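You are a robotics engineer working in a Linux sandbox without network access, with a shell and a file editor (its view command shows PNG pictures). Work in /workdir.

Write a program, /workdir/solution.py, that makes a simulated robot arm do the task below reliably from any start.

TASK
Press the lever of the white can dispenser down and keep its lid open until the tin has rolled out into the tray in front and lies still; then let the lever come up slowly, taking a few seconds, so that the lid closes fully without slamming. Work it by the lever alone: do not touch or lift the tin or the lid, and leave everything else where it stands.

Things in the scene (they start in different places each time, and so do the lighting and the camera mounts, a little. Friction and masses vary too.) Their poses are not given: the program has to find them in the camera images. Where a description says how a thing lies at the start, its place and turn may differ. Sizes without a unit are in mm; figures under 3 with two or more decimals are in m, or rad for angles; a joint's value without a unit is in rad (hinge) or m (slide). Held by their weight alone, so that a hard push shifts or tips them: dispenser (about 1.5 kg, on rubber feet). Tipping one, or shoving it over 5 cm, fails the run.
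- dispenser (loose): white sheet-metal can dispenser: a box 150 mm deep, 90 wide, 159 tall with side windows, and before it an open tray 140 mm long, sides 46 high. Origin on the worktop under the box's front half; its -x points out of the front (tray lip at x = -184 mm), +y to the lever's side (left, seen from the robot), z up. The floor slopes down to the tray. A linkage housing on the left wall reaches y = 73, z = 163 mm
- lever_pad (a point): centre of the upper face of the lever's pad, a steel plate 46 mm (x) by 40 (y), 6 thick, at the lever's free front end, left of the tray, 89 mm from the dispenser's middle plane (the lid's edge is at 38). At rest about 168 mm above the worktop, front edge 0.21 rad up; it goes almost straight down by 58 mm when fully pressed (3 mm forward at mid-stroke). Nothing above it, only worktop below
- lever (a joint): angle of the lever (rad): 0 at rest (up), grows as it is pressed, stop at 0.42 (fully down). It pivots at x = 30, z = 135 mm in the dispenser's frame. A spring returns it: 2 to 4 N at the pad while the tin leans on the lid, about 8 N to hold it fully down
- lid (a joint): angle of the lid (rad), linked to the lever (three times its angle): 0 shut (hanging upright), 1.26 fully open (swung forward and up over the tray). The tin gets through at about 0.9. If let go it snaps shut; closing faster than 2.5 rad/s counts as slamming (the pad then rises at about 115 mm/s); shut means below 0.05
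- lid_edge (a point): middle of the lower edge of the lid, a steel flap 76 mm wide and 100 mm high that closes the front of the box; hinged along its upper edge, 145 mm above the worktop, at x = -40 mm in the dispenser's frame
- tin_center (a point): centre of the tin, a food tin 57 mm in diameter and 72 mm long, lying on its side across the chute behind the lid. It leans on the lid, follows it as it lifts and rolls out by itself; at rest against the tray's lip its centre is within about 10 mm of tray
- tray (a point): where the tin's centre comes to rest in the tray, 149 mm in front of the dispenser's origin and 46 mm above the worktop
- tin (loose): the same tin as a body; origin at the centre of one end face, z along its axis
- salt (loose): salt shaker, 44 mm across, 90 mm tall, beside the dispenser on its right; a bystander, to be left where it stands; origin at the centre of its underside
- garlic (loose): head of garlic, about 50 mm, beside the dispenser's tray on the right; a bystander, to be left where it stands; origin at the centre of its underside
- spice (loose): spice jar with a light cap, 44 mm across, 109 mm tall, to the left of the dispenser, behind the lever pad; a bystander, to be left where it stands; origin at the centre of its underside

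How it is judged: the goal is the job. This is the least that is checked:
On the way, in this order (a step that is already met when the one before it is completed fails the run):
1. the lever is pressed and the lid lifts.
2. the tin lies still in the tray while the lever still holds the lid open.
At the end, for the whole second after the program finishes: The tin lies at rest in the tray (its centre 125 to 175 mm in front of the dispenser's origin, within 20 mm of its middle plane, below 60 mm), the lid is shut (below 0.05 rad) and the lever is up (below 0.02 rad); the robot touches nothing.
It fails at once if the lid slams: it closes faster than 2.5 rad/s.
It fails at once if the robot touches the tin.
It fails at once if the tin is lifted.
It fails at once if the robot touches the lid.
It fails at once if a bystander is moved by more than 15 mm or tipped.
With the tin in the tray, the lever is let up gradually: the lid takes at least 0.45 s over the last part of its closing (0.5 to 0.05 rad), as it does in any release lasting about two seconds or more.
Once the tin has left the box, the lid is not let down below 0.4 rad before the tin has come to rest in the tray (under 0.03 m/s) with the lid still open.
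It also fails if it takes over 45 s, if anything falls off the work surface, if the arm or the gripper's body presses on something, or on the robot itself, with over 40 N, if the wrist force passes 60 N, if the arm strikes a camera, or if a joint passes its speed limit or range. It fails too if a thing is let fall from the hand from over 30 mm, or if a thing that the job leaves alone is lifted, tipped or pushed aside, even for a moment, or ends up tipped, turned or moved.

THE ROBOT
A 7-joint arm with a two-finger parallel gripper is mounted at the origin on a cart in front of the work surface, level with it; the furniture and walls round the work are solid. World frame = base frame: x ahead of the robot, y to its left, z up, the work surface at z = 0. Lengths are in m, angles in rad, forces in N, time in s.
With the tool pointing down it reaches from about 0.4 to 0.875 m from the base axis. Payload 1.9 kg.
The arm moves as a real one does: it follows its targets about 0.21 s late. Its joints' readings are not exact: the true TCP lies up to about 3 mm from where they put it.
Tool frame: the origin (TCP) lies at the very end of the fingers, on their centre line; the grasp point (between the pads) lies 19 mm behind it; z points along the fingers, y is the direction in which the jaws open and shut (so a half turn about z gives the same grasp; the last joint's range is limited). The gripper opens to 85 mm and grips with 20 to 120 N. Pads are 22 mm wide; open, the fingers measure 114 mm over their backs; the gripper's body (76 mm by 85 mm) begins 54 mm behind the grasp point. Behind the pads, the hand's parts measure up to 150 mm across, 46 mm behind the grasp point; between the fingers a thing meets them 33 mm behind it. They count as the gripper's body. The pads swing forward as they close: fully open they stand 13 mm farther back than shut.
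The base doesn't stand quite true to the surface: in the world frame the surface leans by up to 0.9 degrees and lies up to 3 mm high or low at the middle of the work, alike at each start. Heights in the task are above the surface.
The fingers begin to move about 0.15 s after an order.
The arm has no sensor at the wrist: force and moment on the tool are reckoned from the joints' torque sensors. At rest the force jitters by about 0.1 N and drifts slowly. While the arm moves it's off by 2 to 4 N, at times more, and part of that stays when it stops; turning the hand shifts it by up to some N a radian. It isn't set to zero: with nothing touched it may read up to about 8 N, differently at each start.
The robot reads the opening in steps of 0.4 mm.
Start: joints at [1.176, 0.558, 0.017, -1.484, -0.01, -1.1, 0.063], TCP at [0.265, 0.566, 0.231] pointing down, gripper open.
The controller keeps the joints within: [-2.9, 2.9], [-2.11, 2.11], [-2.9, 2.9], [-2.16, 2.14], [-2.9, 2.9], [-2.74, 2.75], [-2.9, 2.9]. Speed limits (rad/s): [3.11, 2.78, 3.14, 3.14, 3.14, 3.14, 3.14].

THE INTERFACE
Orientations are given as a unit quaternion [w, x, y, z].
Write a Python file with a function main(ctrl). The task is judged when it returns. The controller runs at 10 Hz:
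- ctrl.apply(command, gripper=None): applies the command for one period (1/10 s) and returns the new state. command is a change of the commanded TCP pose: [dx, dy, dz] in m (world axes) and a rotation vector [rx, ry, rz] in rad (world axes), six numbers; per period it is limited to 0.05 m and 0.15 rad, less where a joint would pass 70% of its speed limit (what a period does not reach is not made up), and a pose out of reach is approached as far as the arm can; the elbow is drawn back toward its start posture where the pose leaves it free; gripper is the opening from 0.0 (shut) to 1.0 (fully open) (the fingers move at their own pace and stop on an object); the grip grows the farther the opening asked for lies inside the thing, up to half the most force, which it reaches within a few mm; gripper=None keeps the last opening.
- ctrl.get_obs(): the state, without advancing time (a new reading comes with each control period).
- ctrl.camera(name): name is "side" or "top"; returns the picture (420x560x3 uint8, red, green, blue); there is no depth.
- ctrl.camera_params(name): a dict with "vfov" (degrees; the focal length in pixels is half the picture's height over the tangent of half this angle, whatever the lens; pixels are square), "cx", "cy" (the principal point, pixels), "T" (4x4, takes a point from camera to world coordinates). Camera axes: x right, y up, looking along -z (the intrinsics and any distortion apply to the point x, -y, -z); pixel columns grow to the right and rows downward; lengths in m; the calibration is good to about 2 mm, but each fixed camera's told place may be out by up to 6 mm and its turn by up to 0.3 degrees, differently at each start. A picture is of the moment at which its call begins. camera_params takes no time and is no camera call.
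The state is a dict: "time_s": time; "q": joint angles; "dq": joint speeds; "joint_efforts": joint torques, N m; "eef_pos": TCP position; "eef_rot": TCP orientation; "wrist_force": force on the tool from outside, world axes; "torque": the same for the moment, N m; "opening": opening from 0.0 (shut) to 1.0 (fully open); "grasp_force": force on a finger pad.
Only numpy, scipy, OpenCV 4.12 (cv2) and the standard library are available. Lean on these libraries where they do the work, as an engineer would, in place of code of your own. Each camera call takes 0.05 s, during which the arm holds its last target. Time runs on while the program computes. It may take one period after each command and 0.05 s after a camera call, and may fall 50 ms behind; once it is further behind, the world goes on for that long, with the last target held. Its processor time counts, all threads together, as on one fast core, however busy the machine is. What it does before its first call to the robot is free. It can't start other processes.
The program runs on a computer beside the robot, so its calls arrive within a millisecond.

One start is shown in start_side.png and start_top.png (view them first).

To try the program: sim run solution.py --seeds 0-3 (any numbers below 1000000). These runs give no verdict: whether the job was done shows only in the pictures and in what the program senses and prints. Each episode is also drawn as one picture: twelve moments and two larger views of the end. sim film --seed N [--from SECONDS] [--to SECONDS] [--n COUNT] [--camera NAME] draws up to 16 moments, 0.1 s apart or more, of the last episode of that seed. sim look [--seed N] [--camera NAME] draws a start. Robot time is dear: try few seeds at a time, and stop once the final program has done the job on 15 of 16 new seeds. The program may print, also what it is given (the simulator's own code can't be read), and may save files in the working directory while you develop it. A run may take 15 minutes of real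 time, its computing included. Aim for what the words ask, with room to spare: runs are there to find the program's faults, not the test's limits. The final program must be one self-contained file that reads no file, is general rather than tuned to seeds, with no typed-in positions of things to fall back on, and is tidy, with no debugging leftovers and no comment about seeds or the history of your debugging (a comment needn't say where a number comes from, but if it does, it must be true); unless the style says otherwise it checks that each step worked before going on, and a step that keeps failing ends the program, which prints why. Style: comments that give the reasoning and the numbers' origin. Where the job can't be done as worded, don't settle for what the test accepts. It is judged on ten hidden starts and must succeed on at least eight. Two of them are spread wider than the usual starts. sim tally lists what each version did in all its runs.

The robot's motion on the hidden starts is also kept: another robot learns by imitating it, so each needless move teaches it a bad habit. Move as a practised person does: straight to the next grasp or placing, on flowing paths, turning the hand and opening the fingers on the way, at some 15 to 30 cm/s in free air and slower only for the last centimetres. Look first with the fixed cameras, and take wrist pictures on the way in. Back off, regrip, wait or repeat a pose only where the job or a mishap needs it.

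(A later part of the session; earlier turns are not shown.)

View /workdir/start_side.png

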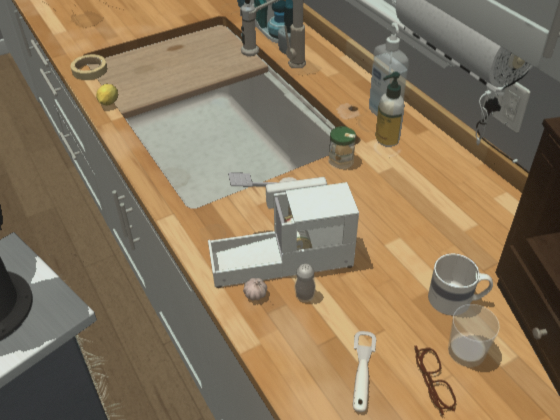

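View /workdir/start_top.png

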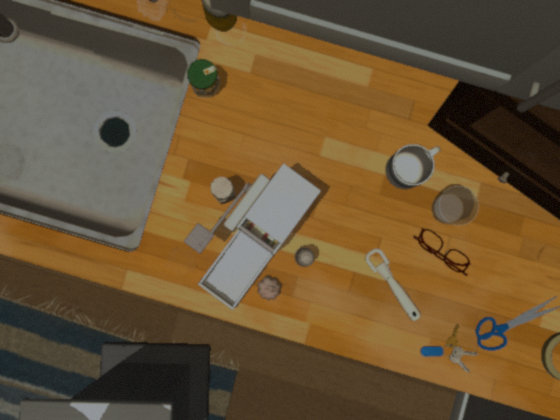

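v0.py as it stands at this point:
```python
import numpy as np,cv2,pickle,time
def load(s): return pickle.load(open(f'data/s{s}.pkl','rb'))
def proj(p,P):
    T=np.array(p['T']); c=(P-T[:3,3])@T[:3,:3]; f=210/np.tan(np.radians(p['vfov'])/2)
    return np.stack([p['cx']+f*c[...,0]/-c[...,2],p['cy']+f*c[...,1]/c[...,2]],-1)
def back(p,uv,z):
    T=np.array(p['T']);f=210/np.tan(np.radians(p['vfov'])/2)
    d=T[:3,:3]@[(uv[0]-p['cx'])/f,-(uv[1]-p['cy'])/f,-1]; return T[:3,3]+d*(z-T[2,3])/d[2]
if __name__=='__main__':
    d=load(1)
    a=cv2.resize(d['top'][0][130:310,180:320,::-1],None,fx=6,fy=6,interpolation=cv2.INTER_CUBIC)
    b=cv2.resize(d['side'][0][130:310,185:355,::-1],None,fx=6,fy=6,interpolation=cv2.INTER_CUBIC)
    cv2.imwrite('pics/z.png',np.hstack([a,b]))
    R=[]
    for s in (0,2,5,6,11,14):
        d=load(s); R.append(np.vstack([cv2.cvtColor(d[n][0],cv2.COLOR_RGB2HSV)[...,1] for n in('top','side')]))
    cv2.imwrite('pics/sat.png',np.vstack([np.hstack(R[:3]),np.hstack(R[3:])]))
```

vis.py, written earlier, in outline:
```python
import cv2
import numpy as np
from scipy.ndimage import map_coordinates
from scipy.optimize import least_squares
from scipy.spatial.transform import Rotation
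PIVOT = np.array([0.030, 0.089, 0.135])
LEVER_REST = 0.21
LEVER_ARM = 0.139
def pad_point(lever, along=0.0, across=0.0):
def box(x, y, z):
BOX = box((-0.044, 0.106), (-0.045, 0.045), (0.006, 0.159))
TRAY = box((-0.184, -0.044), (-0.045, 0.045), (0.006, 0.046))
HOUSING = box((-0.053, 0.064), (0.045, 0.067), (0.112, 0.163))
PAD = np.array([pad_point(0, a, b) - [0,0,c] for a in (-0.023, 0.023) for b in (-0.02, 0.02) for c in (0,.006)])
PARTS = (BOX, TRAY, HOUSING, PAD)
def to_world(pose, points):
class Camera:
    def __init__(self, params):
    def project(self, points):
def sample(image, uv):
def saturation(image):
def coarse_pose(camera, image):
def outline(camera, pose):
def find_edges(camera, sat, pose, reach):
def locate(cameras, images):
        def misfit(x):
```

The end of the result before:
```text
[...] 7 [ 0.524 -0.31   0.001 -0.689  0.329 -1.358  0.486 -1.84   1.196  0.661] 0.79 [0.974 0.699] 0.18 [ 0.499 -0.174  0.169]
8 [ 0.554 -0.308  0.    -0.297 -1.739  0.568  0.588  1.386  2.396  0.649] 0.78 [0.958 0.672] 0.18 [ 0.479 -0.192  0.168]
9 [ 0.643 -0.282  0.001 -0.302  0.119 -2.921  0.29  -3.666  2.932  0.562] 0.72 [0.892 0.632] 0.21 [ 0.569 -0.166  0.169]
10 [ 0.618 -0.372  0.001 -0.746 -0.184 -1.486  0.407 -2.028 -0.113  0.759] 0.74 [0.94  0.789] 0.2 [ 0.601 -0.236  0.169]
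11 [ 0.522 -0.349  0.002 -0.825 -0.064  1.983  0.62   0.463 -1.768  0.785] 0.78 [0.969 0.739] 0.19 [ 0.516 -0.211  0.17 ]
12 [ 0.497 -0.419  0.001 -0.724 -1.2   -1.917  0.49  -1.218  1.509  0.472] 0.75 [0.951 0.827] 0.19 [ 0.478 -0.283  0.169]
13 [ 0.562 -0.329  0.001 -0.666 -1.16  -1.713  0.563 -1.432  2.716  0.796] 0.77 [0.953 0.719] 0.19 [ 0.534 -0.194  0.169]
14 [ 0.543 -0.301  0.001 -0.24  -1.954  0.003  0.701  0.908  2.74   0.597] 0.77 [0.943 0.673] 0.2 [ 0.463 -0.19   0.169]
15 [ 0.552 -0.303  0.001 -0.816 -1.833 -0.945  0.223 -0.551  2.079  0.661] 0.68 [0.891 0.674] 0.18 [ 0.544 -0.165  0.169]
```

```bash
cd /workdir; ls pics; python3 -c "
from v0 import *
d=load(0);p=d['side'][1]
for uv in [(297,65),(250,52),(107,100),(88,70)]: print(back(p,uv,0))
"; sim film --seed 0 --n 2
```

```text
look_1.png
look_2.png
look_3.png
m_side.png
m_top.png
sat.png
z.png
[1.09757063 0.09099244 0.        ]
[1.06232293 0.2475619  0.        ]
[0.62515517 0.38320498 0.        ]
[0.68495575 0.54812261 0.        ]
picture: /workdir/pics/part_0_0.png
```

View /workdir/pics/part_0_0.png

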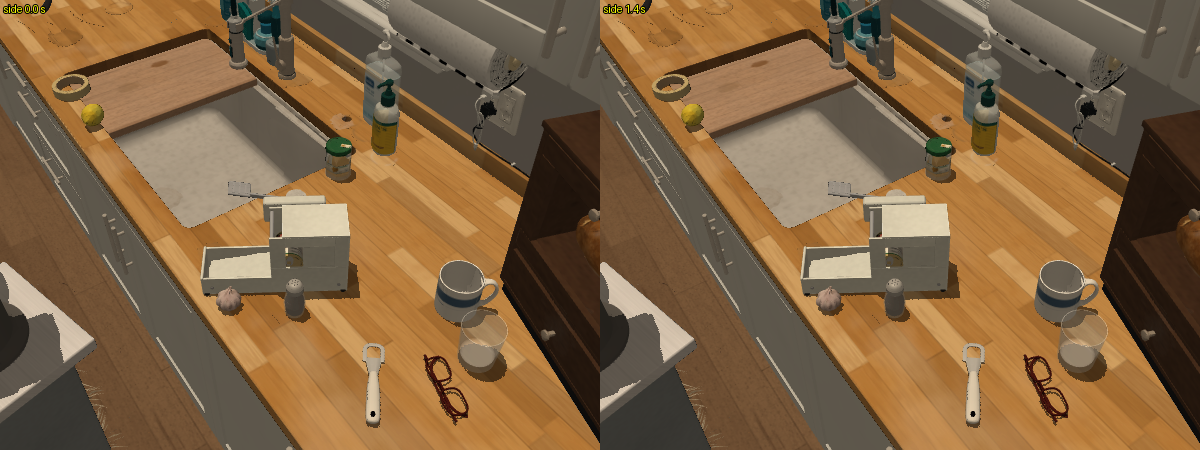

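```bash
cd /workdir; cat > exp_tail.py <<'E'
import pickle
def rot(o): return Rotation.from_quat(o["eef_rot"], scalar_first=True)
def main(ctrl):
    names=('top','side'); cams=[Camera(ctrl.camera_params(n)) for n in names]; ims=[ctrl.camera(n) for n in names]
    x=locate(cams,ims)[0]; pose=x[:4]
    o=ctrl.get_obs(); st={'p':np.array(o['eef_pos']),'R':rot(o)}; log=[]
    def go(p,R,tag,pics=()):
        o=ctrl.apply(np.r_[p-st['p'],(R*st['R'].inv()).as_rotvec()],0.0); st['p']=p; st['R']=R
        log.append((tag,p,o,{n:ctrl.camera(n) for n in pics}))
    pad=to_world(pose,pad_point(0.1)); pad[2]=pose[2]+.168
    R1=Rotation.from_euler('z',pose[3])*Rotation.from_euler('x',np.pi); R0=st['R']; p0=st['p']
    hov=pad+[0,0,.02]
    r0,r1=np.hypot(*p0[:2]),np.hypot(*hov[:2]); a0,a1=np.arctan2(p0[1],p0[0]),np.arctan2(hov[1],hov[0])
    for t in np.linspace(0,1,45)[1:]:
        s=t*t*(3-2*t); r=r0+s*(r1-r0); a=a0+s*(a1-a0)
        go(np.array([r*np.cos(a),r*np.sin(a),p0[2]+(hov[2]-p0[2])*t**4]),Rotation.from_rotvec(s*(R1*R0.inv()).as_rotvec())*R0,'go')
    for d in np.arange(-.017,.0481,.003): go(pad-[0,0,d],R1,'press',names)
    for i in range(16): go(st['p'],R1,'hold',names)
    for d in np.arange(d,-.02,-.003): go(pad-[0,0,d],R1,'up',names if d>.03 else ('side',))
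    pickle.dump(dict(x=x,params=[ctrl.camera_params(n) for n in names],ims=ims,log=log),open(f'/workdir/data/e_{int(pose[0]*1000)}.pkl','wb'))
    print(x)
    for tag,p,o,_ in log[30:]: print(tag,round(o['time_s'],2),np.round((p-pad)*1000,1),np.round((o['eef_pos']-pad)*1000,1),np.round(o['wrist_force'],1))
E
cat vis.py exp_tail.py > exp.py; sim run exp.py --seeds 0; ls pics data
```

```text
seed 0: stopped at 15.70 s: the program stopped with an error, or used up its computing time (15.7 s)
  peaks (forces smoothed over 0.04 s; joint_speed as a share of its limit): {'wrist_N': 9.26, 'joint_speed': 0.14}
  printed:
    Traceback (most recent call last):
      File "/workdir/exp.py", line 123, in main
        pickle.dump(dict(x=x,params=[ctrl.camera_params(n) for n in names],ims=ims,log=log),open(f'/workdir/data/e_{int(pose[0]*1000)}.pkl','wb'))
        ~~~~~~~~~~~^^^^^^^^^^^^^^^^^^^^^^^^^^^^^^^^^^^^^^^^^^^^^^^^^^^^^^^^^^^^^^^^^^^^^^^^^^^^^^^^^^^^^^^^^^^^^^^^^^^^^^^^^^^^^^^^^^^^^^^^^^^^^^^
    OSError: [Errno 27] File too large
seed 0 drawn, picture: /workdir/pics/film_17_0.png
1 run
data:
e_516.pkl
s0.pkl
s1.pkl
s10.pkl
s11.pkl
s12.pkl
s13.pkl
s14.pkl
s15.pkl
s2.pkl
s3.pkl
s4.pkl
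s5.pkl
s6.pkl
s7.pkl
s8.pkl
s9.pkl

pics:
film_17_0.png
look_1.png
look_2.png
look_3.png
m_side.png
m_top.png
part_0_0.png
sat.png
z.png
```

View /workdir/pics/film_17_0.png

```bash
cd /workdir; ls -la data/e_*; rm data/e_*
```

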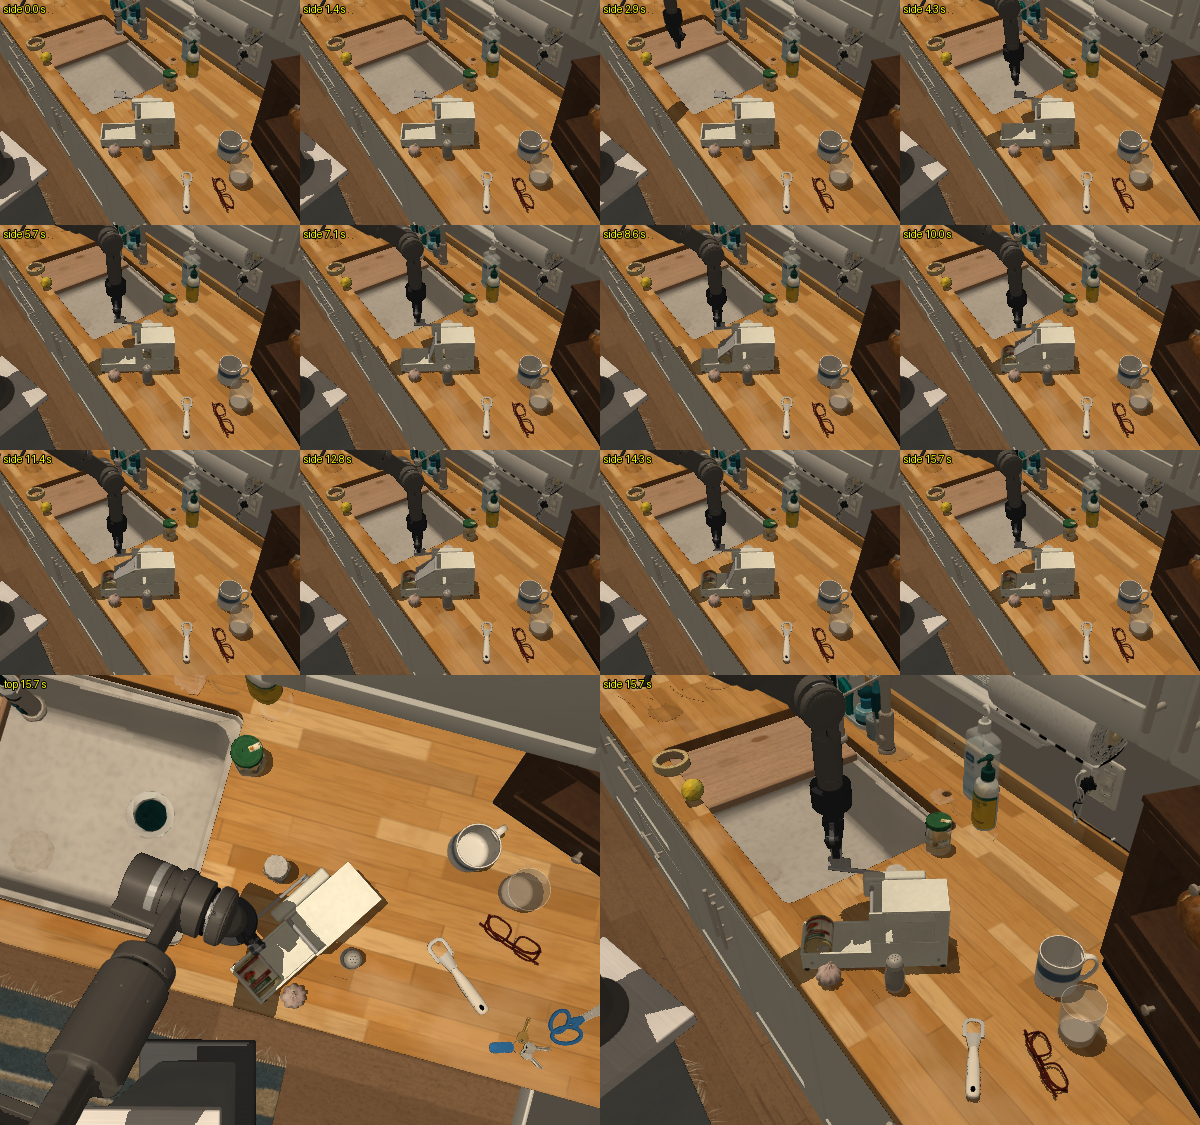

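```text
-rw-r--r-- 1 agent agent 67108864 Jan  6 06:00 data/e_516.pkl
```

```bash
cd /workdir; sed -i "s/    pickle.dump(dict/    log=[(t,p,o,{n:cv2.imencode('.jpg',i,[1,98])[1] for n,i in im.items()}) for t,p,o,im in log]\n    pickle.dump(dict/" exp_tail.py; cat vis.py exp_tail.py > exp.py; sim run exp.py --seeds 1 ; sim run exp.py --seeds 4 | awk 'NR<4||NR%3==0'; sim run exp.py --seeds 11 | awk 'NR<4||NR%3==0'; ls data/e*
```

```text
seed 1: ran (17.06 s, 0.06 s of it while the program computed)
  peaks (forces smoothed over 0.04 s; joint_speed as a share of its limit): {'wrist_N': 9.51, 'joint_speed': 0.15}
  printed:
    [ 5.40980742e-01 -3.35605350e-01  1.02115049e-03 -1.83470668e-01
     -3.30650731e+00  1.02478428e+00  5.63025154e-01  3.02757377e+00
      2.54436016e+00  6.38266183e-01]
    go 3.2 [ 74.9 158.7  51.5] [ 86.6 208.4  54.7] [-3.  -2.5  0.2]
    go 3.3 [ 68.1 136.   50.1] [ 81.4 182.8  53.5] [-4.8 -3.  -0.7]
    go 3.4 [ 60.7 114.9  48.6] [ 75.3 158.7  52.3] [-4.4 -2.9  0.2]
    go 3.5 [52.9 95.4 46.9] [ 68.5 136.   50.9] [-2.3 -1.3 -3.4]
    go 3.6 [45.  77.7 45.1] [ 61.1 114.9  49.3] [-3.1 -2.6 -1.3]
    go 3.7 [37.2 61.7 43.1] [53.3 95.4 47.7] [-4.2 -1.7 -2.9]
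    go 3.8 [29.7 47.5 40.9] [45.4 77.7 45.8] [-4.5 -0.2 -1.7]
    go 3.9 [22.6 35.1 38.6] [37.6 61.7 43.8] [-4.8 -1.9  0.7]
    go 4.0 [16.3 24.5 36. ] [30.1 47.7 41.6] [-5.1 -1.4 -1.8]
    go 4.1 [10.7 15.8 33.3] [23.2 35.6 39.1] [-4.1 -0.8 -2.6]
    go 4.2 [ 6.2  9.  30.3] [16.7 24.9 36.7] [-4.8 -3.  -1. ]
    go 4.3 [ 2.8  4.  27.1] [10.7 15.5 34.4] [-5.5 -0.9 -0.3]
    go 4.4 [ 0.7  1.  23.7] [ 5.6  7.5 32.3] [-5.7 -2.2 -1.5]
    go 4.5 [ 0.  0. 20.] [ 2.9  3.4 29.7] [-4.5 -3.5 -0.9]
    press 4.6 [ 0.  0. 17.] [ 1.9  1.9 26.4] [-5.4 -2.2 -0.3]
    press 4.8 [ 0.  0. 14.] [ 0.9  1.7 19.1] [-4.5 -0.9  0.2]
    press 5.0 [ 0.  0. 11.] [ 0.5  1.1 15.4] [-5.2 -2.9  0.3]
    press 5.2 [0. 0. 8.] [ 0.3  0.6 12.3] [-4.4 -1.   1.4]
    press 5.4 [0. 0. 5.] [0.2 0.4 9.2] [-4.7 -1.3  1.7]
    press 5.6 [0. 0. 2.] [0.2 0.3 6.2] [-6.  -1.3  0.8]
    press 5.8 [ 0.  0. -1.] [0.2 0.3 3.2] [-5.5 -2.5  0.9]
    press 6.0 [ 0.  0. -4.] [0.2 0.3 0.2] [-7.3 -2.   0.6]
    press 6.2 [ 0.  0. -7.] [-0.1  0.3 -2.6] [-9.2 -0.2  4.9]
    press 6.4 [  0.   0. -10.] [-0.7  0.4 -5.8] [-11.6   0.    5.2]
    press 6.6 [  0.   0. -13.] [-0.8  0.4 -8.8] [-8.7  0.1  4.7]
    press 6.8 [  0.   0. -16.] [ -0.9   0.4 -11.8] [-8.5 -0.2  5.3]
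    press 7.0 [  0.   0. -19.] [ -1.    0.4 -14.8] [-7.8  0.3  6. ]
    press 7.2 [  0.   0. -22.] [ -1.1   0.4 -17.8] [-9.4 -1.4  5.2]
    press 7.4 [  0.   0. -25.] [ -1.2   0.4 -20.8] [-10.6  -1.4   6. ]
    press 7.6 [  0.   0. -28.] [ -1.3   0.4 -23.9] [-11.   -0.6   5.7]
    press 7.8 [  0.   0. -31.] [ -1.4   0.4 -26.9] [-10.2  -0.9   6.8]
    press 8.0 [  0.   0. -34.] [ -1.6   0.4 -29.9] [-9.6 -1.8  6.7]
    press 8.2 [  0.   0. -37.] [ -1.5   0.4 -32.9] [-10.2  -0.5   7.4]
    press 8.4 [  0.   0. -40.] [ -1.5   0.4 -35.9] [-11.2  -1.    7. ]
    press 8.6 [  0.   0. -43.] [ -1.5   0.4 -38.9] [-11.7  -0.6   6.8]
    press 8.8 [  0.   0. -46.] [ -1.4   0.3 -41.8] [-11.4  -0.2   6.6]
    hold 9.0 [  0.   0. -46.] [ -1.2   0.3 -44.7] [-11.2  -0.5   6.5]
    hold 9.2 [  0.   0. -46.] [ -1.3   0.3 -45.5] [-10.   -1.6   6.8]
    hold 9.4 [  0.   0. -46.] [ -1.2   0.3 -45.8] [-10.8  -0.8   6.5]
    hold 9.6 [  0.   0. -46.] [ -1.2   0.3 -46. ] [-10.3  -0.8   6.9]
    hold 9.8 [  0.   0. -46.] [ -1.2   0.3 -46.3] [-10.5  -1.    7.3]
    hold 10.0 [  0.   0. -46.] [ -1.2   0.3 -46.5] [-10.4  -1.1   6.8]
    hold 10.2 [  0.   0. -46.] [ -1.2   0.3 -46.7] [-9.6 -1.4  7.1]
    hold 10.4 [  0.   0. -46.] [ -1.2   0.3 -46.9] [-9.4 -1.5  7.1]
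    hold 10.6 [  0.   0. -46.] [ -1.2   0.3 -47.1] [-8.9 -1.2  7.1]
    hold 10.8 [  0.   0. -46.] [ -1.2   0.3 -47.3] [-8.5 -1.6  7.2]
    hold 11.0 [  0.   0. -46.] [ -1.2   0.3 -47.5] [-8.  -1.5  7. ]
    hold 11.2 [  0.   0. -46.] [ -1.2   0.3 -47.6] [-7.7 -1.5  6.9]
    hold 11.4 [  0.   0. -46.] [ -1.2   0.3 -47.8] [-7.4 -1.8  7. ]
    hold 11.6 [  0.   0. -46.] [ -1.1   0.3 -48. ] [-7.1 -1.9  6.8]
    hold 11.8 [  0.   0. -46.] [ -1.1   0.3 -48.1] [-7.1 -2.2  6.5]
    hold 12.0 [  0.   0. -46.] [ -1.1   0.3 -48.3] [-6.7 -2.7  6.5]
    up 12.2 [  0.   0. -46.] [ -1.1   0.3 -48.4] [-6.5 -2.7  6.5]
    up 12.4 [  0.   0. -43.] [ -1.1   0.3 -48.6] [-6.7 -2.8  6.9]
    up 12.6 [  0.   0. -40.] [ -1.1   0.2 -47.2] [-10.9   0.5   7.1]
    up 12.8 [  0.   0. -37.] [ -1.4   0.3 -44.6] [-8.4 -0.7  6.6]
    up 13.0 [  0.   0. -34.] [ -1.7   0.5 -42.1] [-2.9 -3.5  6.3]
    up 13.2 [  0.   0. -31.] [ -2.    0.7 -39.6] [ 0.1 -4.6  6.3]
    up 13.4 [  0.   0. -28.] [ -3.    1.2 -37.1] [ 1.6 -4.9  6.5]
    up 13.55 [  0.   0. -25.] [ -3.7   1.5 -34.9] [ 0.8 -3.1  5.8]
    up 13.7 [  0.   0. -22.] [ -3.6   1.3 -32. ] [ 0.2 -3.6  4.4]
    up 13.85 [  0.   0. -19.] [ -3.5   1.3 -29.1] [ 0.6 -2.9  2.9]
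    up 14.0 [  0.   0. -16.] [ -3.4   1.3 -26.1] [ 0.5 -3.5  2.8]
    up 14.15 [  0.   0. -13.] [ -3.3   1.3 -23.2] [ 0.4 -3.6  3.2]
    up 14.3 [  0.   0. -10.] [ -3.3   1.3 -20.2] [ 0.1 -3.7  2.7]
    up 14.45 [ 0.  0. -7.] [ -3.2   1.4 -17.3] [-0.9 -3.4  2.1]
    up 14.6 [ 0.  0. -4.] [ -3.3   1.5 -14.3] [ 0.6 -2.6  2. ]
    up 14.75 [ 0.  0. -1.] [ -3.3   1.5 -11.4] [ 0.5 -3.1  2.5]
    up 14.9 [0. 0. 2.] [-3.2  1.6 -8.4] [-0.2 -1.7  2.1]
    up 15.05 [0. 0. 5.] [-3.2  1.6 -5.5] [-0.8 -3.   2. ]
    up 15.2 [0. 0. 8.] [-3.2  1.7 -2.5] [ 0.3 -4.   1.8]
    up 15.35 [ 0.  0. 11.] [-3.6  1.9  0.3] [-3.9 -2.9 -1.6]
    up 15.5 [ 0.  0. 14.] [-3.5  1.6  5.2] [-4.  -3.  -1.6]
    up 15.65 [ 0.  0. 17.] [-1.2  0.7 11.2] [-5.8 -2.6 -2.5]
seed 1 drawn, picture: /workdir/pics/film_18_1.png
1 run
seed 4: ran (17.07 s, 0.07 s of it while the program computed)
  peaks (forces smoothed over 0.04 s; joint_speed as a share of its limit): {'wrist_N': 9.42, 'joint_speed': 0.14}
  printed:
      9.62257544e-01  6.10512769e-01]
    go 3.4 [ 24.2 144.2  49. ] [ 24.5 194.5  52.4] [-0.3  4.1 -0.3]
    go 3.7 [17.5 79.9 43.4] [ 20.7 121.4  47.7] [-2.7  3.4 -0.7]
    go 4.0 [ 8.4 32.6 36.3] [13.9 61.4 42.5] [-1.  4. -1.]
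    go 4.3 [ 1.5  5.4 27.2] [ 9.2 21.3 36.6] [ 0.2  2.7 -1.2]
    press 4.6 [ 0.  0. 17.] [ 1.8  3.6 24.4] [-0.8  5.5 -0.5]
    press 5.2 [0. 0. 8.] [ 0.3  0.5 12.3] [-0.1  5.5 -0.5]
    press 5.8 [ 0.  0. -1.] [0.2 0.3 3.2] [-0.9  5.5 -0.9]
    press 6.4 [  0.   0. -10.] [-0.3  0.8 -5.7] [-3.8  5.4  6.3]
    press 7.0 [  0.   0. -19.] [ -0.4   1.  -14.8] [-2.8  6.2  5.7]
    press 7.6 [  0.   0. -28.] [ -0.6   1.2 -23.8] [-4.2  8.9  4. ]
    press 8.2 [  0.   0. -37.] [ -0.7   1.3 -32.8] [-3.4 11.   4.4]
    press 8.8 [  0.   0. -46.] [ -0.6   1.2 -41.8] [-4.2  8.   5.4]
    hold 9.4 [  0.   0. -46.] [ -0.4   1.  -46. ] [-4.   7.4  7. ]
    hold 10.0 [  0.   0. -46.] [ -0.4   1.  -47.3] [-2.1  6.4  7. ]
    hold 10.6 [  0.   0. -46.] [ -0.4   0.9 -48.4] [-2.   6.6  7.8]
    hold 11.2 [  0.   0. -46.] [ -0.4   0.8 -49.4] [-1.3  6.9  7.7]
    hold 11.8 [  0.   0. -46.] [ -0.3   0.8 -50.2] [-0.2  7.2  7.8]
    up 12.4 [  0.   0. -43.] [ -0.3   0.8 -49.8] [-0.4  7.7  7.5]
    up 13.0 [  0.   0. -34.] [ -0.8   1.2 -43.3] [-0.2  7.2  6.3]
    up 13.55 [  0.   0. -25.] [ -2.2   1.4 -36.3] [6.6 5.3 5.4]
    up 14.0 [  0.   0. -16.] [ -2.9   1.4 -27.9] [6.6 5.  4.5]
    up 14.45 [ 0.  0. -7.] [ -2.8   1.  -19. ] [6.  4.1 3.2]
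    up 14.9 [0. 0. 2.] [ -3.    0.6 -10.1] [5.  2.2 2.9]
    up 15.35 [ 0.  0. 11.] [-3.2  0.2 -1.2] [4.1 0.7 2. ]
seed 4 drawn, picture: /workdir/pics/film_19_4.png
seed 11: ran (17.06 s, 0.06 s of it while the program computed)
  peaks (forces smoothed over 0.04 s; joint_speed as a share of its limit): {'wrist_N': 10.02, 'joint_speed': 0.14}
  printed:
    go 3.2 [ 54.2 171.2  50.5] [ 60.  222.3  53.8] [-3.2  2.6 -0.3]
    go 3.5 [ 40.2 104.6  46.1] [ 50.8 147.4  50.2] [-3.7  4.  -2.2]
    go 3.8 [23.3 52.8 40.3] [35.3 85.5 45.4] [-1.8  3.9 -0.3]
    go 4.1 [ 8.6 17.8 32.8] [18.3 39.1 39.5] [-2.9  3.8 -0.2]
    go 4.4 [ 0.6  1.2 23.6] [ 5.2  9.9 32.6] [-2.1  3.4 -1.1]
    press 4.8 [ 0.  0. 14.] [ 0.6  1.3 18.7] [-1.2  4.5 -0.9]
    press 5.4 [0. 0. 5.] [0.2 0.4 9.2] [-3.   3.8 -0.7]
    press 6.0 [ 0.  0. -4.] [0.2 0.3 0.2] [-1.6  2.7  0.5]
    press 6.6 [  0.   0. -13.] [-0.4  0.9 -8.8] [-5.6  7.4  5.4]
    press 7.2 [  0.   0. -22.] [ -0.6   1.1 -17.9] [-7.5  8.8  4.9]
    press 7.8 [  0.   0. -31.] [ -0.7   1.2 -27. ] [-6.1  6.7  4.3]
    press 8.4 [  0.   0. -40.] [ -0.8   1.4 -36. ] [-6.8  7.3  5.3]
    hold 9.0 [  0.   0. -46.] [ -0.7   1.2 -44.8] [-7.3  7.2  4.8]
    hold 9.6 [  0.   0. -46.] [ -0.7   1.1 -46.6] [-6.7  7.3  6.1]
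    hold 10.2 [  0.   0. -46.] [ -0.7   1.1 -47.8] [-6.1  7.5  7.8]
    hold 10.8 [  0.   0. -46.] [ -0.7   1.  -48.9] [-4.1  7.1  7. ]
    hold 11.4 [  0.   0. -46.] [ -0.6   1.  -49.6] [-2.9  6.   6.5]
    hold 12.0 [  0.   0. -46.] [ -0.7   1.  -49.3] [-2.6  5.8  6.6]
    up 12.6 [  0.   0. -40.] [ -0.5   1.1 -47.7] [-6.7  8.5  4.8]
    up 13.2 [  0.   0. -31.] [ -1.3   1.4 -40. ] [3.1 6.7 4.2]
    up 13.7 [  0.   0. -22.] [ -3.4   1.5 -32.7] [2.1 3.6 3. ]
    up 14.15 [  0.   0. -13.] [ -3.2   1.2 -23.8] [2.8 2.4 3.6]
    up 14.6 [ 0.  0. -4.] [ -3.2   0.7 -14.9] [3.  0.4 3. ]
    up 15.05 [0. 0. 5.] [-3.5  0.5 -6. ] [1.8 0.3 2.6]
    up 15.5 [ 0.  0. 14.] [-2.4  1.2  6. ] [-3.9  4.4 -1.5]
1 run
data/e_522.pkl
data/e_540.pkl
data/e_633.pkl
```

```bash
cd /workdir; cat > t2.py <<'E'
from vis import *
import pickle
rows=[]
for k in (540,633,522):
    d=pickle.load(open(f'data/e_{k}.pkl','rb')); x=d['x']; cams=[Camera(p) for p in d['params']]
    L=[l for l in d['log'] if l[3]]
    for c,n in zip(cams,('top','side')):
        o=(c.project(to_world(x[:4],np.array([-.09,.03,.1])))-65).astype(int)
        rows.append(np.hstack([cv2.resize(cv2.imdecode(L[i][3][n],1)[o[1]:o[1]+130,o[0]:o[0]+130,::-1],None,fx=2.4,fy=2.4,interpolation=cv2.INTER_CUBIC) for i in(7,15,20,23,26,37)]))
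cv2.imwrite('pics/z.png',np.vstack(rows))
E
python3 t2.py
```

View /workdir/pics/z.png

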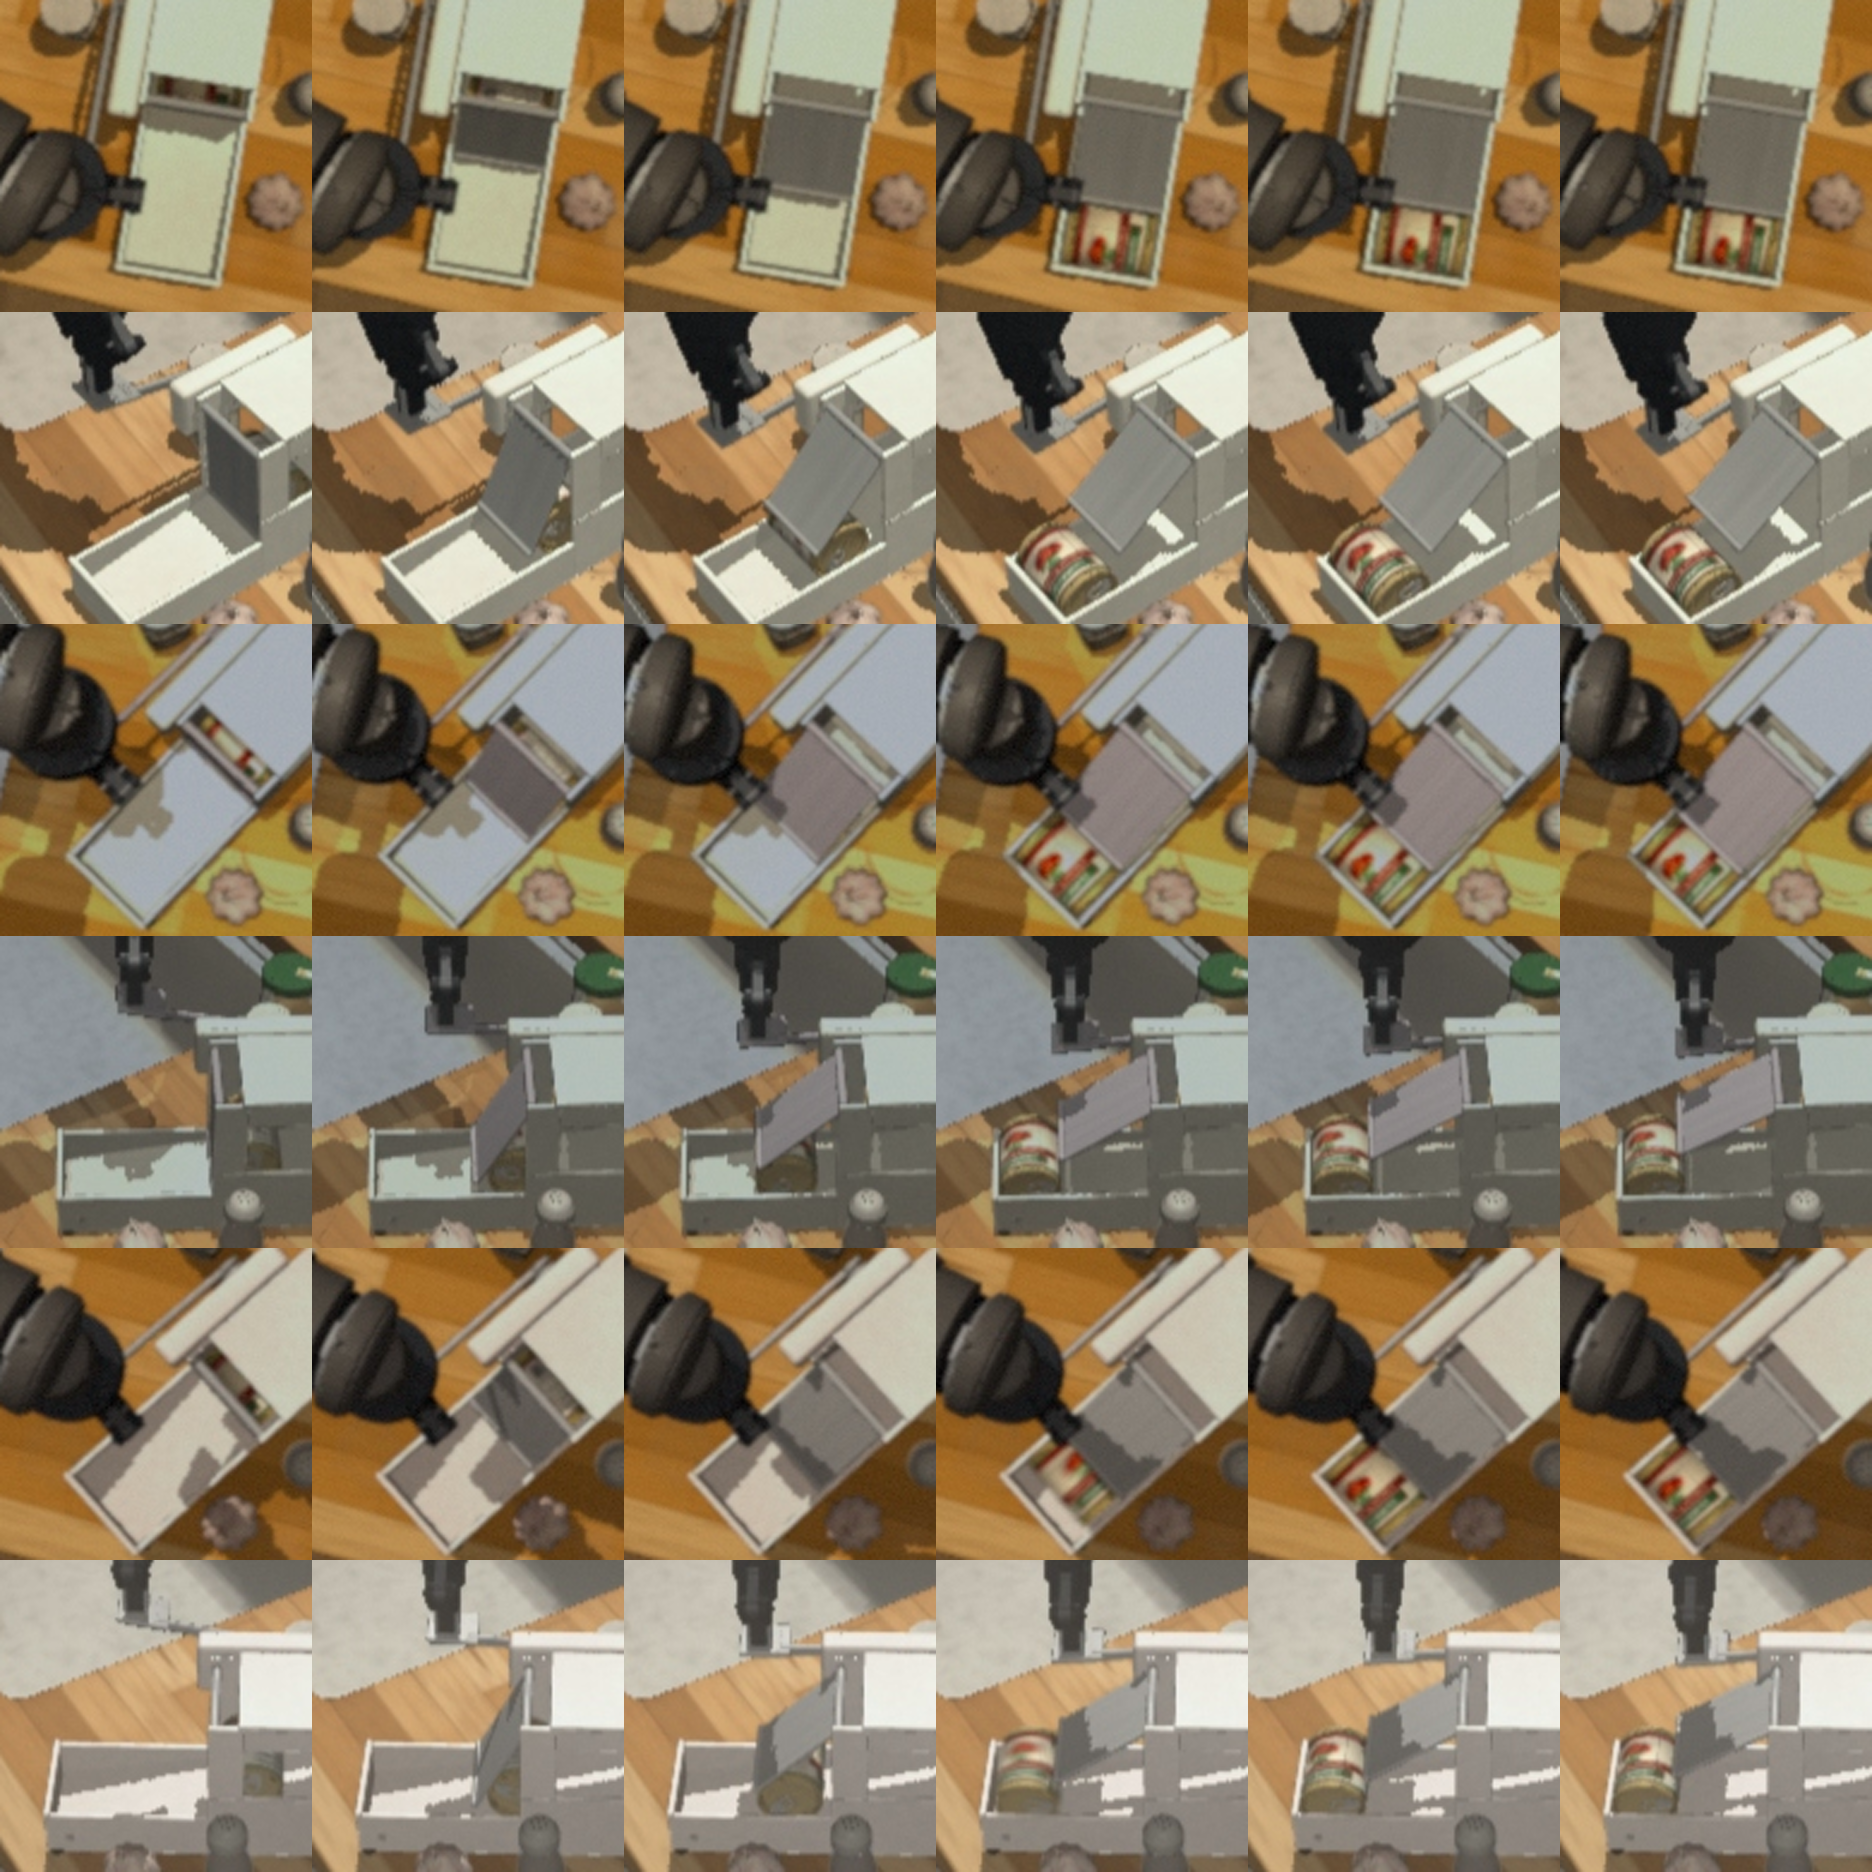

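```bash
cd /workdir; cat >> vis.py <<'E'

HINGE = np.array([-0.040, 0.0, 0.145])
def lid_points(angles, down, across):
    a = np.asarray(angles)[:, None]
    return HINGE + np.stack(np.broadcast_arrays(-down*np.sin(a), across, -down*np.cos(a)), -1)

def lid_scores(camera, pose, image, angles):
    t = np.linspace(0, 1, 20)
    total = 0; parts=[]
    for down, across in ((0.03+0.07*t, -0.038+0*t), (0.03+0.07*t, 0.038+0*t), (0.1+0*t, -0.036+0.072*t)):
        uv = camera.project(to_world(pose, lid_points(angles, down, across)))
        d = uv[:, -1] - uv[:, 0]
        n = (d[:, ::-1]*[1, -1] / np.linalg.norm(d, axis=1)[:, None])[:, None]
        a, b = (cv2.remap(image, (uv + s*n).astype(np.float32), None, cv2.INTER_LINEAR).astype(float) for s in (1, -1))
        parts.append(np.sqrt(np.linalg.norm(a-b, axis=2)).mean(1))
    return np.array(parts)
E
cat > t3.py <<'E'
from vis import *
import pickle
np.set_printoptions(precision=2,suppress=True,linewidth=150)
A=np.arange(-.1,1.4,.01); H=[]
for k in (540,633,522):
    d=pickle.load(open(f'data/e_{k}.pkl','rb')); x=d['x']; cams=[Camera(p) for p in d['params']]
    for c,s in zip(cams,x[4:].reshape(2,3)): c.shift=s[:2]
    L=[l for l in d['log'] if l[3]]; h=[]
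    for i,l in enumerate(L):
        im=cv2.imdecode(l[3]['side'],1); S=lid_scores(cams[1],x[:4],im,A); h.append(S.sum(0))
        ex=''
        if i%3==0:
            if 'top' in l[3]:
                for c,n,i0 in zip(cams,('top','side'),d['ims']):
                    o=c.project(to_world(x[:4],np.array([.05,0,.159]))).astype(int); f=lambda I:I[o[1]-38:o[1]+38,o[0]-38:o[0]+38,2].astype(np.float32)
                    w=np.eye(2,3,dtype=np.float32); ex+=str(cv2.findTransformECC(f(i0),f(cv2.imdecode(l[3][n],1)),w,cv2.MOTION_TRANSLATION)[1][:,2])
            print(l[0],round((.168+x[2]-l[2]['eef_pos'][2])*1000,1),round(A[S.sum(0).argmax()],2),A[S.argmax(1)],round(S.sum(0).max()/np.median(S.sum(0)),2),ex)
    H.append(np.array(h).T); print()
cv2.imwrite('pics/z.png',cv2.resize(np.clip(np.hstack(H)*9,0,255).astype(np.uint8),None,fx=8,fy=4,interpolation=0))
E
python3 t3.py
```

View /workdir/pics/z.png

```text
press -26.4 0.02 [ 0.01 -0.    0.33] 2.59 [-0.    0.03][0.02 0.03]
press -12.3 0.02 [ 0.01 -0.    0.33] 2.6 [-0.02  0.02][0.02 0.01]
press -3.2 0.02 [ 0.01 -0.    0.33] 2.64 [0.   0.02][0.02 0.01]
press 5.8 0.33 [0.01 0.11 0.33] 2.11 [-0.06 -0.  ][-0.04 -0.03]
press 14.8 0.26 [0.01 0.35 0.52] 2.16 [-0.03 -0.  ][-0.04 -0.06]
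press 23.9 0.49 [0.01 0.48 0.95] 1.93 [-0.05 -0.01][-0.04 -0.05]
press 32.9 0.67 [0.01 0.67 0.67] 2.59 [-0.07  0.06][-0.04 -0.03]
press 41.8 0.87 [0.87 0.88 0.87] 2.66 [-0.07  0.05][-0.05 -0.04]
hold 45.8 0.94 [0.96 0.94 0.93] 2.34 [-0.08  0.07][-0.04 -0.05]
hold 46.5 0.97 [0.97 0.96 0.96] 2.43 [-0.07  0.09][-0.04 -0.05]
hold 47.1 0.98 [0.98 0.97 0.97] 2.51 [-0.08  0.1 ][-0.05 -0.05]
hold 47.6 0.99 [1.   0.98 0.98] 2.53 [-0.1   0.09][-0.07 -0.05]
hold 48.1 1.0 [1.   0.99 1.  ] 2.52 [-0.09  0.07][-0.06 -0.05]
up 48.6 1.01 [1.01 1.   1.  ] 2.51 [-0.09  0.1 ][-0.05 -0.04]
up 42.1 0.85 [0.86 0.84 0.85] 2.4 [-0.09  0.09][-0.1  -0.06]
up 34.9 0.7 [0.64 0.71 0.7 ] 2.43 
up 26.1 0.51 [0.47 0.52 0.45] 2.24 
up 17.3 0.29 [0.31 0.36 0.59] 2.52 
up 8.4 0.18 [0.14 0.22 0.19] 2.64 
up -0.3 0.02 [ 0.01 -0.    0.33] 2.62 

press -24.4 0.06 [ 0.76 -0.02  0.05] 2.41 [-0.03  0.01][-0.01  0.01]
press -12.3 0.06 [ 0.74 -0.02  0.05] 2.43 [-0.02  0.  ][-0.01  0.02]
press -3.2 0.06 [ 0.75 -0.02  0.05] 2.46 [-0.01  0.02][0.01 0.  ]
press 5.7 0.14 [0.77 0.15 0.13] 2.4 [-0.1  -0.09][-0.04 -0.04]
press 14.8 0.31 [0.77 0.32 0.3 ] 2.28 [-0.05 -0.07][-0.01 -0.03]
press 23.8 0.53 [ 0.52 -0.02  0.48] 2.28 [-0.16  0.07][-0.02 -0.02]
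press 32.8 0.72 [ 0.71 -0.02  0.72] 2.6 [-0.14  0.04][-0.02 -0.03]
press 41.8 0.91 [0.91 0.91 0.36] 2.29 [-0.16  0.03][-0.02 -0.03]
hold 46.0 0.99 [0.99 0.99 0.99] 2.66 [-0.19  0.07][-0.05 -0.02]
hold 47.3 1.03 [1.02 1.02 1.05] 2.81 [-0.17  0.09][-0.07 -0.02]
hold 48.4 1.06 [1.05 1.04 1.06] 3.04 [-0.16  0.1 ][-0.05 -0.02]
hold 49.4 1.07 [1.06 1.06 1.07] 3.05 [-0.16  0.1 ][-0.06 -0.03]
hold 50.2 1.1 [1.08 1.07 1.1 ] 2.97 [-0.15  0.11][-0.07 -0.01]
up 49.8 1.07 [1.07 1.07 1.07] 3.13 [-0.17  0.12][-0.06 -0.01]
up 43.3 0.92 [0.92 0.91 0.92] 2.59 [-0.14  0.12][-0.04  0.01]
up 36.3 0.78 [0.77 0.78 0.78] 2.28 
up 27.9 0.6 [ 0.6  -0.02  0.55] 2.27 
up 19.0 0.37 [ 1.35 -0.02  0.37] 2.08 
up 10.1 0.21 [0.76 0.22 0.21] 2.14 
up 1.2 0.05 [ 0.12 -0.02  0.04] 2.21 

press -24.8 0.07 [1.36 0.09 0.06] 2.52 [-0.03  0.  ][ 0. -0.]
press -12.3 0.07 [1.36 0.09 0.06] 2.52 [-0.03  0.01][ 0.   -0.01]
press -3.2 0.07 [1.36 0.09 0.06] 2.49 [-0.03  0.01][ 0.02 -0.01]
press 5.7 0.14 [0.17 0.1  0.13] 2.95 [-0.19  0.04][-0.14 -0.08]
press 14.9 0.3 [1.36 0.09 0.27] 2.5 [-0.04 -0.04][-0.15 -0.16]
press 23.9 0.06 [1.37 0.08 0.43] 2.37 [ 0.03 -0.08][-0.16 -0.16]
press 33.0 0.67 [0.06 0.08 0.68] 2.65 [-0.15  0.02][-0.16 -0.19]
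press 41.9 0.07 [0.28 0.08 0.23] 2.18 [-0.15  0.06][-0.16 -0.19]
hold 46.2 0.08 [0.09 0.08 0.97] 2.12 [-0.16  0.07][-0.17 -0.18]
hold 47.4 0.08 [0.08 0.08 1.  ] 2.21 [-0.17  0.08][-0.17 -0.18]
hold 48.5 0.08 [0.09 0.99 1.02] 2.15 [-0.17  0.09][-0.18 -0.18]
hold 49.5 0.08 [0.09 1.01 1.05] 2.24 [-0.16  0.09][-0.2  -0.16]
hold 49.3 0.08 [0.09 1.01 1.03] 2.22 [-0.16  0.1 ][-0.18 -0.16]
up 49.3 0.08 [0.09 1.   1.03] 2.14 [-0.15  0.09][-0.18 -0.17]
up 42.6 0.07 [0.08 0.08 0.07] 2.09 [-0.17  0.12][-0.2  -0.15]
up 35.5 0.08 [0.66 0.09 0.73] 2.07 
up 26.8 0.5 [0.48 0.52 0.07] 2.05 
up 17.8 0.33 [0.29 0.09 0.32] 2.29 
up 9.0 0.18 [0.21 0.09 0.19] 2.37 
up 0.3 0.08 [0.08 0.09 0.07] 2.14
```

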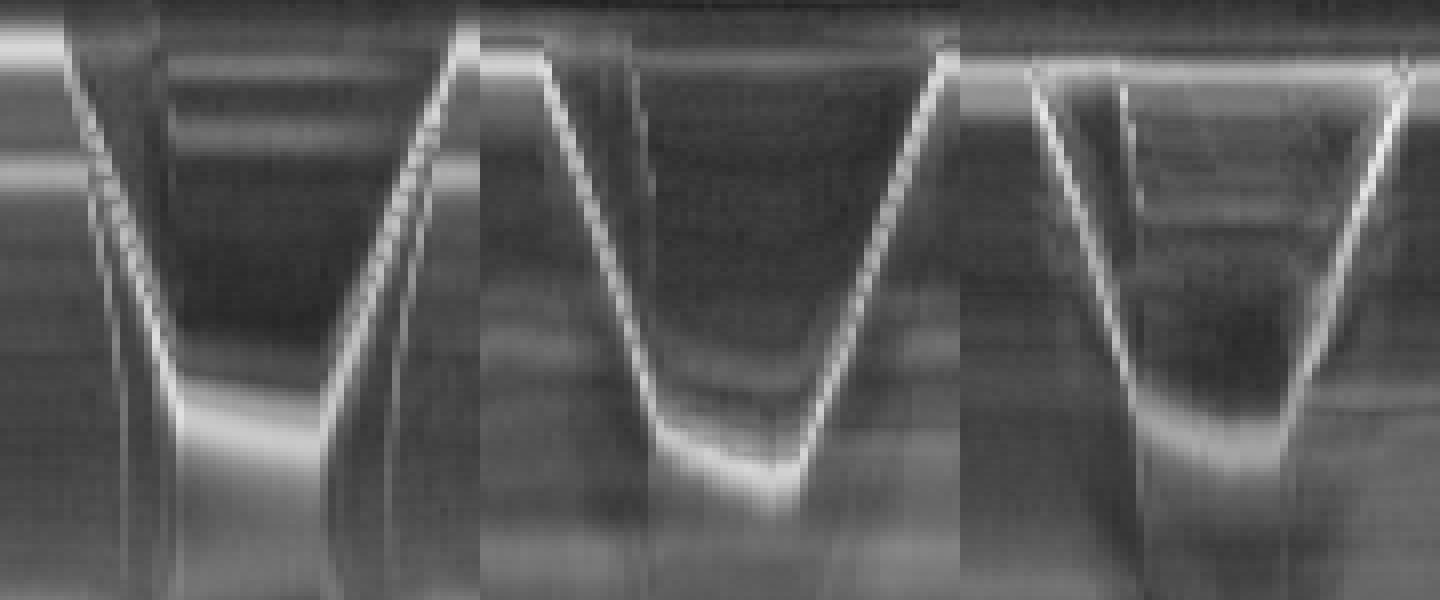

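```bash
cd /workdir; cat > t4.py <<'E'
from vis import *
import pickle
from v0 import load
np.set_printoptions(precision=2,suppress=True,linewidth=150)
A=np.arange(.15,1.3,.01)
g=np.stack(np.meshgrid(np.linspace(-.170,-.130,20),np.linspace(-.032,.010,20),[.046]),-1)[:,:,0]
patch=lambda c,x,im: cv2.remap(im,c.project(to_world(x[:4],g)).astype(np.float32),None,1)
for k in (540,633,522):
    d=pickle.load(open(f'data/e_{k}.pkl','rb')); x=d['x']; c=Camera(d['params'][1]); c.shift=x[7:9]
    L=[l for l in d['log'] if l[3]]; S0=lid_scores(c,x[:4],d['ims'][1],A).sum(0); p0=patch(c,x,d['ims'][1]); pp=p0
    for i,l in enumerate(L):
        im=cv2.imdecode(l[3]['side'],1); S=lid_scores(c,x[:4],im,A).sum(0); G=(S-S0)/3; p=patch(c,x,im)
        if 19<i<30 or i%6==0 or i==len(L)-1: print(l[0],round((.168+x[2]-l[2]['eef_pos'][2])*1000,1),'S',A[60+S[60:].argmax()].round(2),(S[60:].max()/3).round(1),(np.median(S[60:])/3).round(1),'G',A[G.argmax()].round(2),G.max().round(1),G[:60].max().round(1),'tin',np.array([(saturation(p)-saturation(p0)>.12).mean(),np.abs(p.astype(float)-pp).mean()]))
        pp=p
    print()
E
python3 t4.py
```

```text
press -26.4 S 1.26 3.3 2.6 G 0.55 0.4 0.4 tin [0.   8.82]
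press -3.2 S 1.29 3.3 2.6 G 0.23 0.3 0.3 tin [0.   0.67]
press 14.8 S 1.3 3.4 2.7 G 0.26 3.4 3.4 tin [0.   0.71]
press 32.9 S 0.75 4.3 2.7 G 0.67 5.0 5.0 tin [0.   0.77]
press 38.9 S 0.81 7.9 3.5 G 0.81 5.5 2.3 tin [ 0.   10.86]
press 41.8 S 0.87 8.0 3.5 G 0.87 5.5 1.8 tin [ 0.   19.64]
hold 44.7 S 0.93 8.3 4.3 G 0.94 5.8 0.7 tin [ 0.28 87.99]
hold 45.5 S 0.94 7.5 3.8 G 0.95 5.1 0.7 tin [ 0.73 26.61]
hold 45.8 S 0.94 7.4 3.8 G 0.95 5.1 0.7 tin [0.74 1.04]
hold 46.0 S 0.96 7.4 3.9 G 0.95 5.1 0.7 tin [0.73 1.03]
hold 46.3 S 0.96 7.5 4.0 G 0.97 5.2 0.8 tin [0.74 1.09]
hold 46.5 S 0.97 7.4 4.0 G 0.97 5.2 0.8 tin [0.74 1.1 ]
hold 46.7 S 0.97 7.5 4.0 G 0.97 5.2 0.8 tin [0.74 1.12]
hold 46.9 S 0.98 7.4 4.1 G 0.97 5.2 0.6 tin [0.74 1.15]
hold 47.1 S 0.98 7.5 4.2 G 0.97 5.2 0.8 tin [0.72 1.04]
hold 48.1 S 1.0 7.4 4.3 G 1.0 5.2 0.9 tin [0.75 1.04]
up 42.1 S 0.85 7.2 3.2 G 0.84 4.7 1.7 tin [0.74 1.15]
up 26.1 S 1.07 3.8 3.5 G 0.51 4.3 4.3 tin [0.73 1.39]
up 8.4 S 1.28 3.4 2.7 G 0.18 4.5 4.5 tin [0.74 1.22]
up -11.2 S 1.26 3.3 2.6 G 1.22 0.3 0.3 tin [0.75 1.05]

press -24.4 S 1.28 4.5 3.3 G 0.77 1.4 1.3 tin [ 0.   10.65]
press -3.2 S 1.28 4.4 3.2 G 0.74 1.3 1.3 tin [0.  0.8]
press 14.8 S 1.28 4.6 2.9 G 0.31 4.6 4.6 tin [0. 1.]
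press 32.8 S 0.75 4.9 2.5 G 0.72 4.3 4.3 tin [0.   0.78]
press 38.8 S 0.85 7.6 3.1 G 0.85 4.6 1.3 tin [0.   0.81]
press 41.8 S 0.91 7.0 3.8 G 0.91 3.9 1.9 tin [0.02 5.65]
hold 44.6 S 0.98 7.2 3.8 G 0.97 3.9 0.5 tin [ 0.92 75.97]
hold 45.5 S 0.99 7.3 3.8 G 0.98 3.9 0.6 tin [ 0.86 11.3 ]
hold 46.0 S 0.99 7.3 3.8 G 0.99 3.8 0.5 tin [0.88 1.06]
hold 46.5 S 1.01 7.1 3.7 G 1.0 3.5 0.4 tin [0.86 1.04]
hold 46.9 S 1.02 7.2 3.7 G 1.02 3.6 0.4 tin [0.88 1.07]
hold 47.3 S 1.03 7.4 3.7 G 1.02 3.7 0.3 tin [0.87 1.03]
hold 47.7 S 1.03 7.7 3.8 G 1.03 3.9 0.4 tin [0.85 1.04]
hold 48.0 S 1.04 7.5 3.7 G 1.04 3.7 0.4 tin [0.86 0.96]
hold 48.4 S 1.06 7.6 3.8 G 1.06 3.7 0.4 tin [0.85 1.14]
hold 50.2 S 1.1 7.6 3.9 G 1.1 4.0 0.5 tin [0.87 1.14]
up 43.3 S 0.92 7.6 3.8 G 0.92 4.5 0.6 tin [0.87 1.23]
up 27.9 S 1.28 4.6 3.2 G 0.6 4.6 4.6 tin [0.88 1.04]
up 10.1 S 1.27 4.8 3.9 G 0.21 4.5 4.5 tin [0.87 1.02]
up -7.6 S 1.27 4.8 4.0 G 0.75 1.5 1.5 tin [0.87 1.04]

press -24.8 S 1.3 3.6 2.7 G 0.33 0.3 0.3 tin [0.  4.9]
press -3.2 S 1.3 3.7 2.7 G 0.48 0.3 0.3 tin [0.   0.85]
press 14.9 S 1.3 3.7 2.7 G 0.3 5.4 5.4 tin [0.   0.86]
press 33.0 S 0.75 3.3 2.3 G 0.67 4.7 4.7 tin [0.   0.73]
press 39.0 S 0.81 6.9 2.3 G 0.81 4.4 2.3 tin [0.   0.88]
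press 41.9 S 0.89 6.1 2.6 G 0.23 4.1 4.1 tin [0.   0.79]
hold 44.8 S 0.94 5.7 3.6 G 0.95 3.4 3.0 tin [ 0.1  14.92]
hold 45.7 S 0.94 5.9 3.2 G 0.95 3.6 1.4 tin [ 0.76 54.83]
hold 46.2 S 0.95 6.0 3.4 G 0.95 3.8 1.3 tin [0.7  9.36]
hold 46.6 S 0.97 6.1 3.2 G 0.96 3.7 1.3 tin [0.7  0.96]
hold 47.0 S 0.98 6.1 3.1 G 0.98 3.7 1.2 tin [0.7  0.97]
hold 47.4 S 0.98 6.1 3.2 G 0.98 3.8 1.3 tin [0.7  0.89]
hold 47.8 S 0.99 6.2 3.1 G 0.98 3.8 1.3 tin [0.69 0.96]
hold 48.2 S 1.01 6.2 3.0 G 1.0 3.7 1.3 tin [0.69 1.14]
hold 48.5 S 0.99 6.0 3.0 G 0.98 3.5 1.4 tin [0.69 1.09]
hold 49.3 S 1.02 6.0 2.9 G 1.02 3.5 1.6 tin [0.69 0.93]
up 42.6 S 0.84 5.8 3.8 G 0.84 3.0 1.6 tin [0.71 1.2 ]
up 26.8 S 0.9 4.1 3.4 G 0.49 4.7 4.7 tin [0.7  1.04]
up 9.0 S 0.89 4.0 3.7 G 0.2 4.8 4.8 tin [0.7  1.13]
up -11.7 S 0.88 4.0 3.7 G 0.95 1.7 0.3 tin [0.71 1.04]
```

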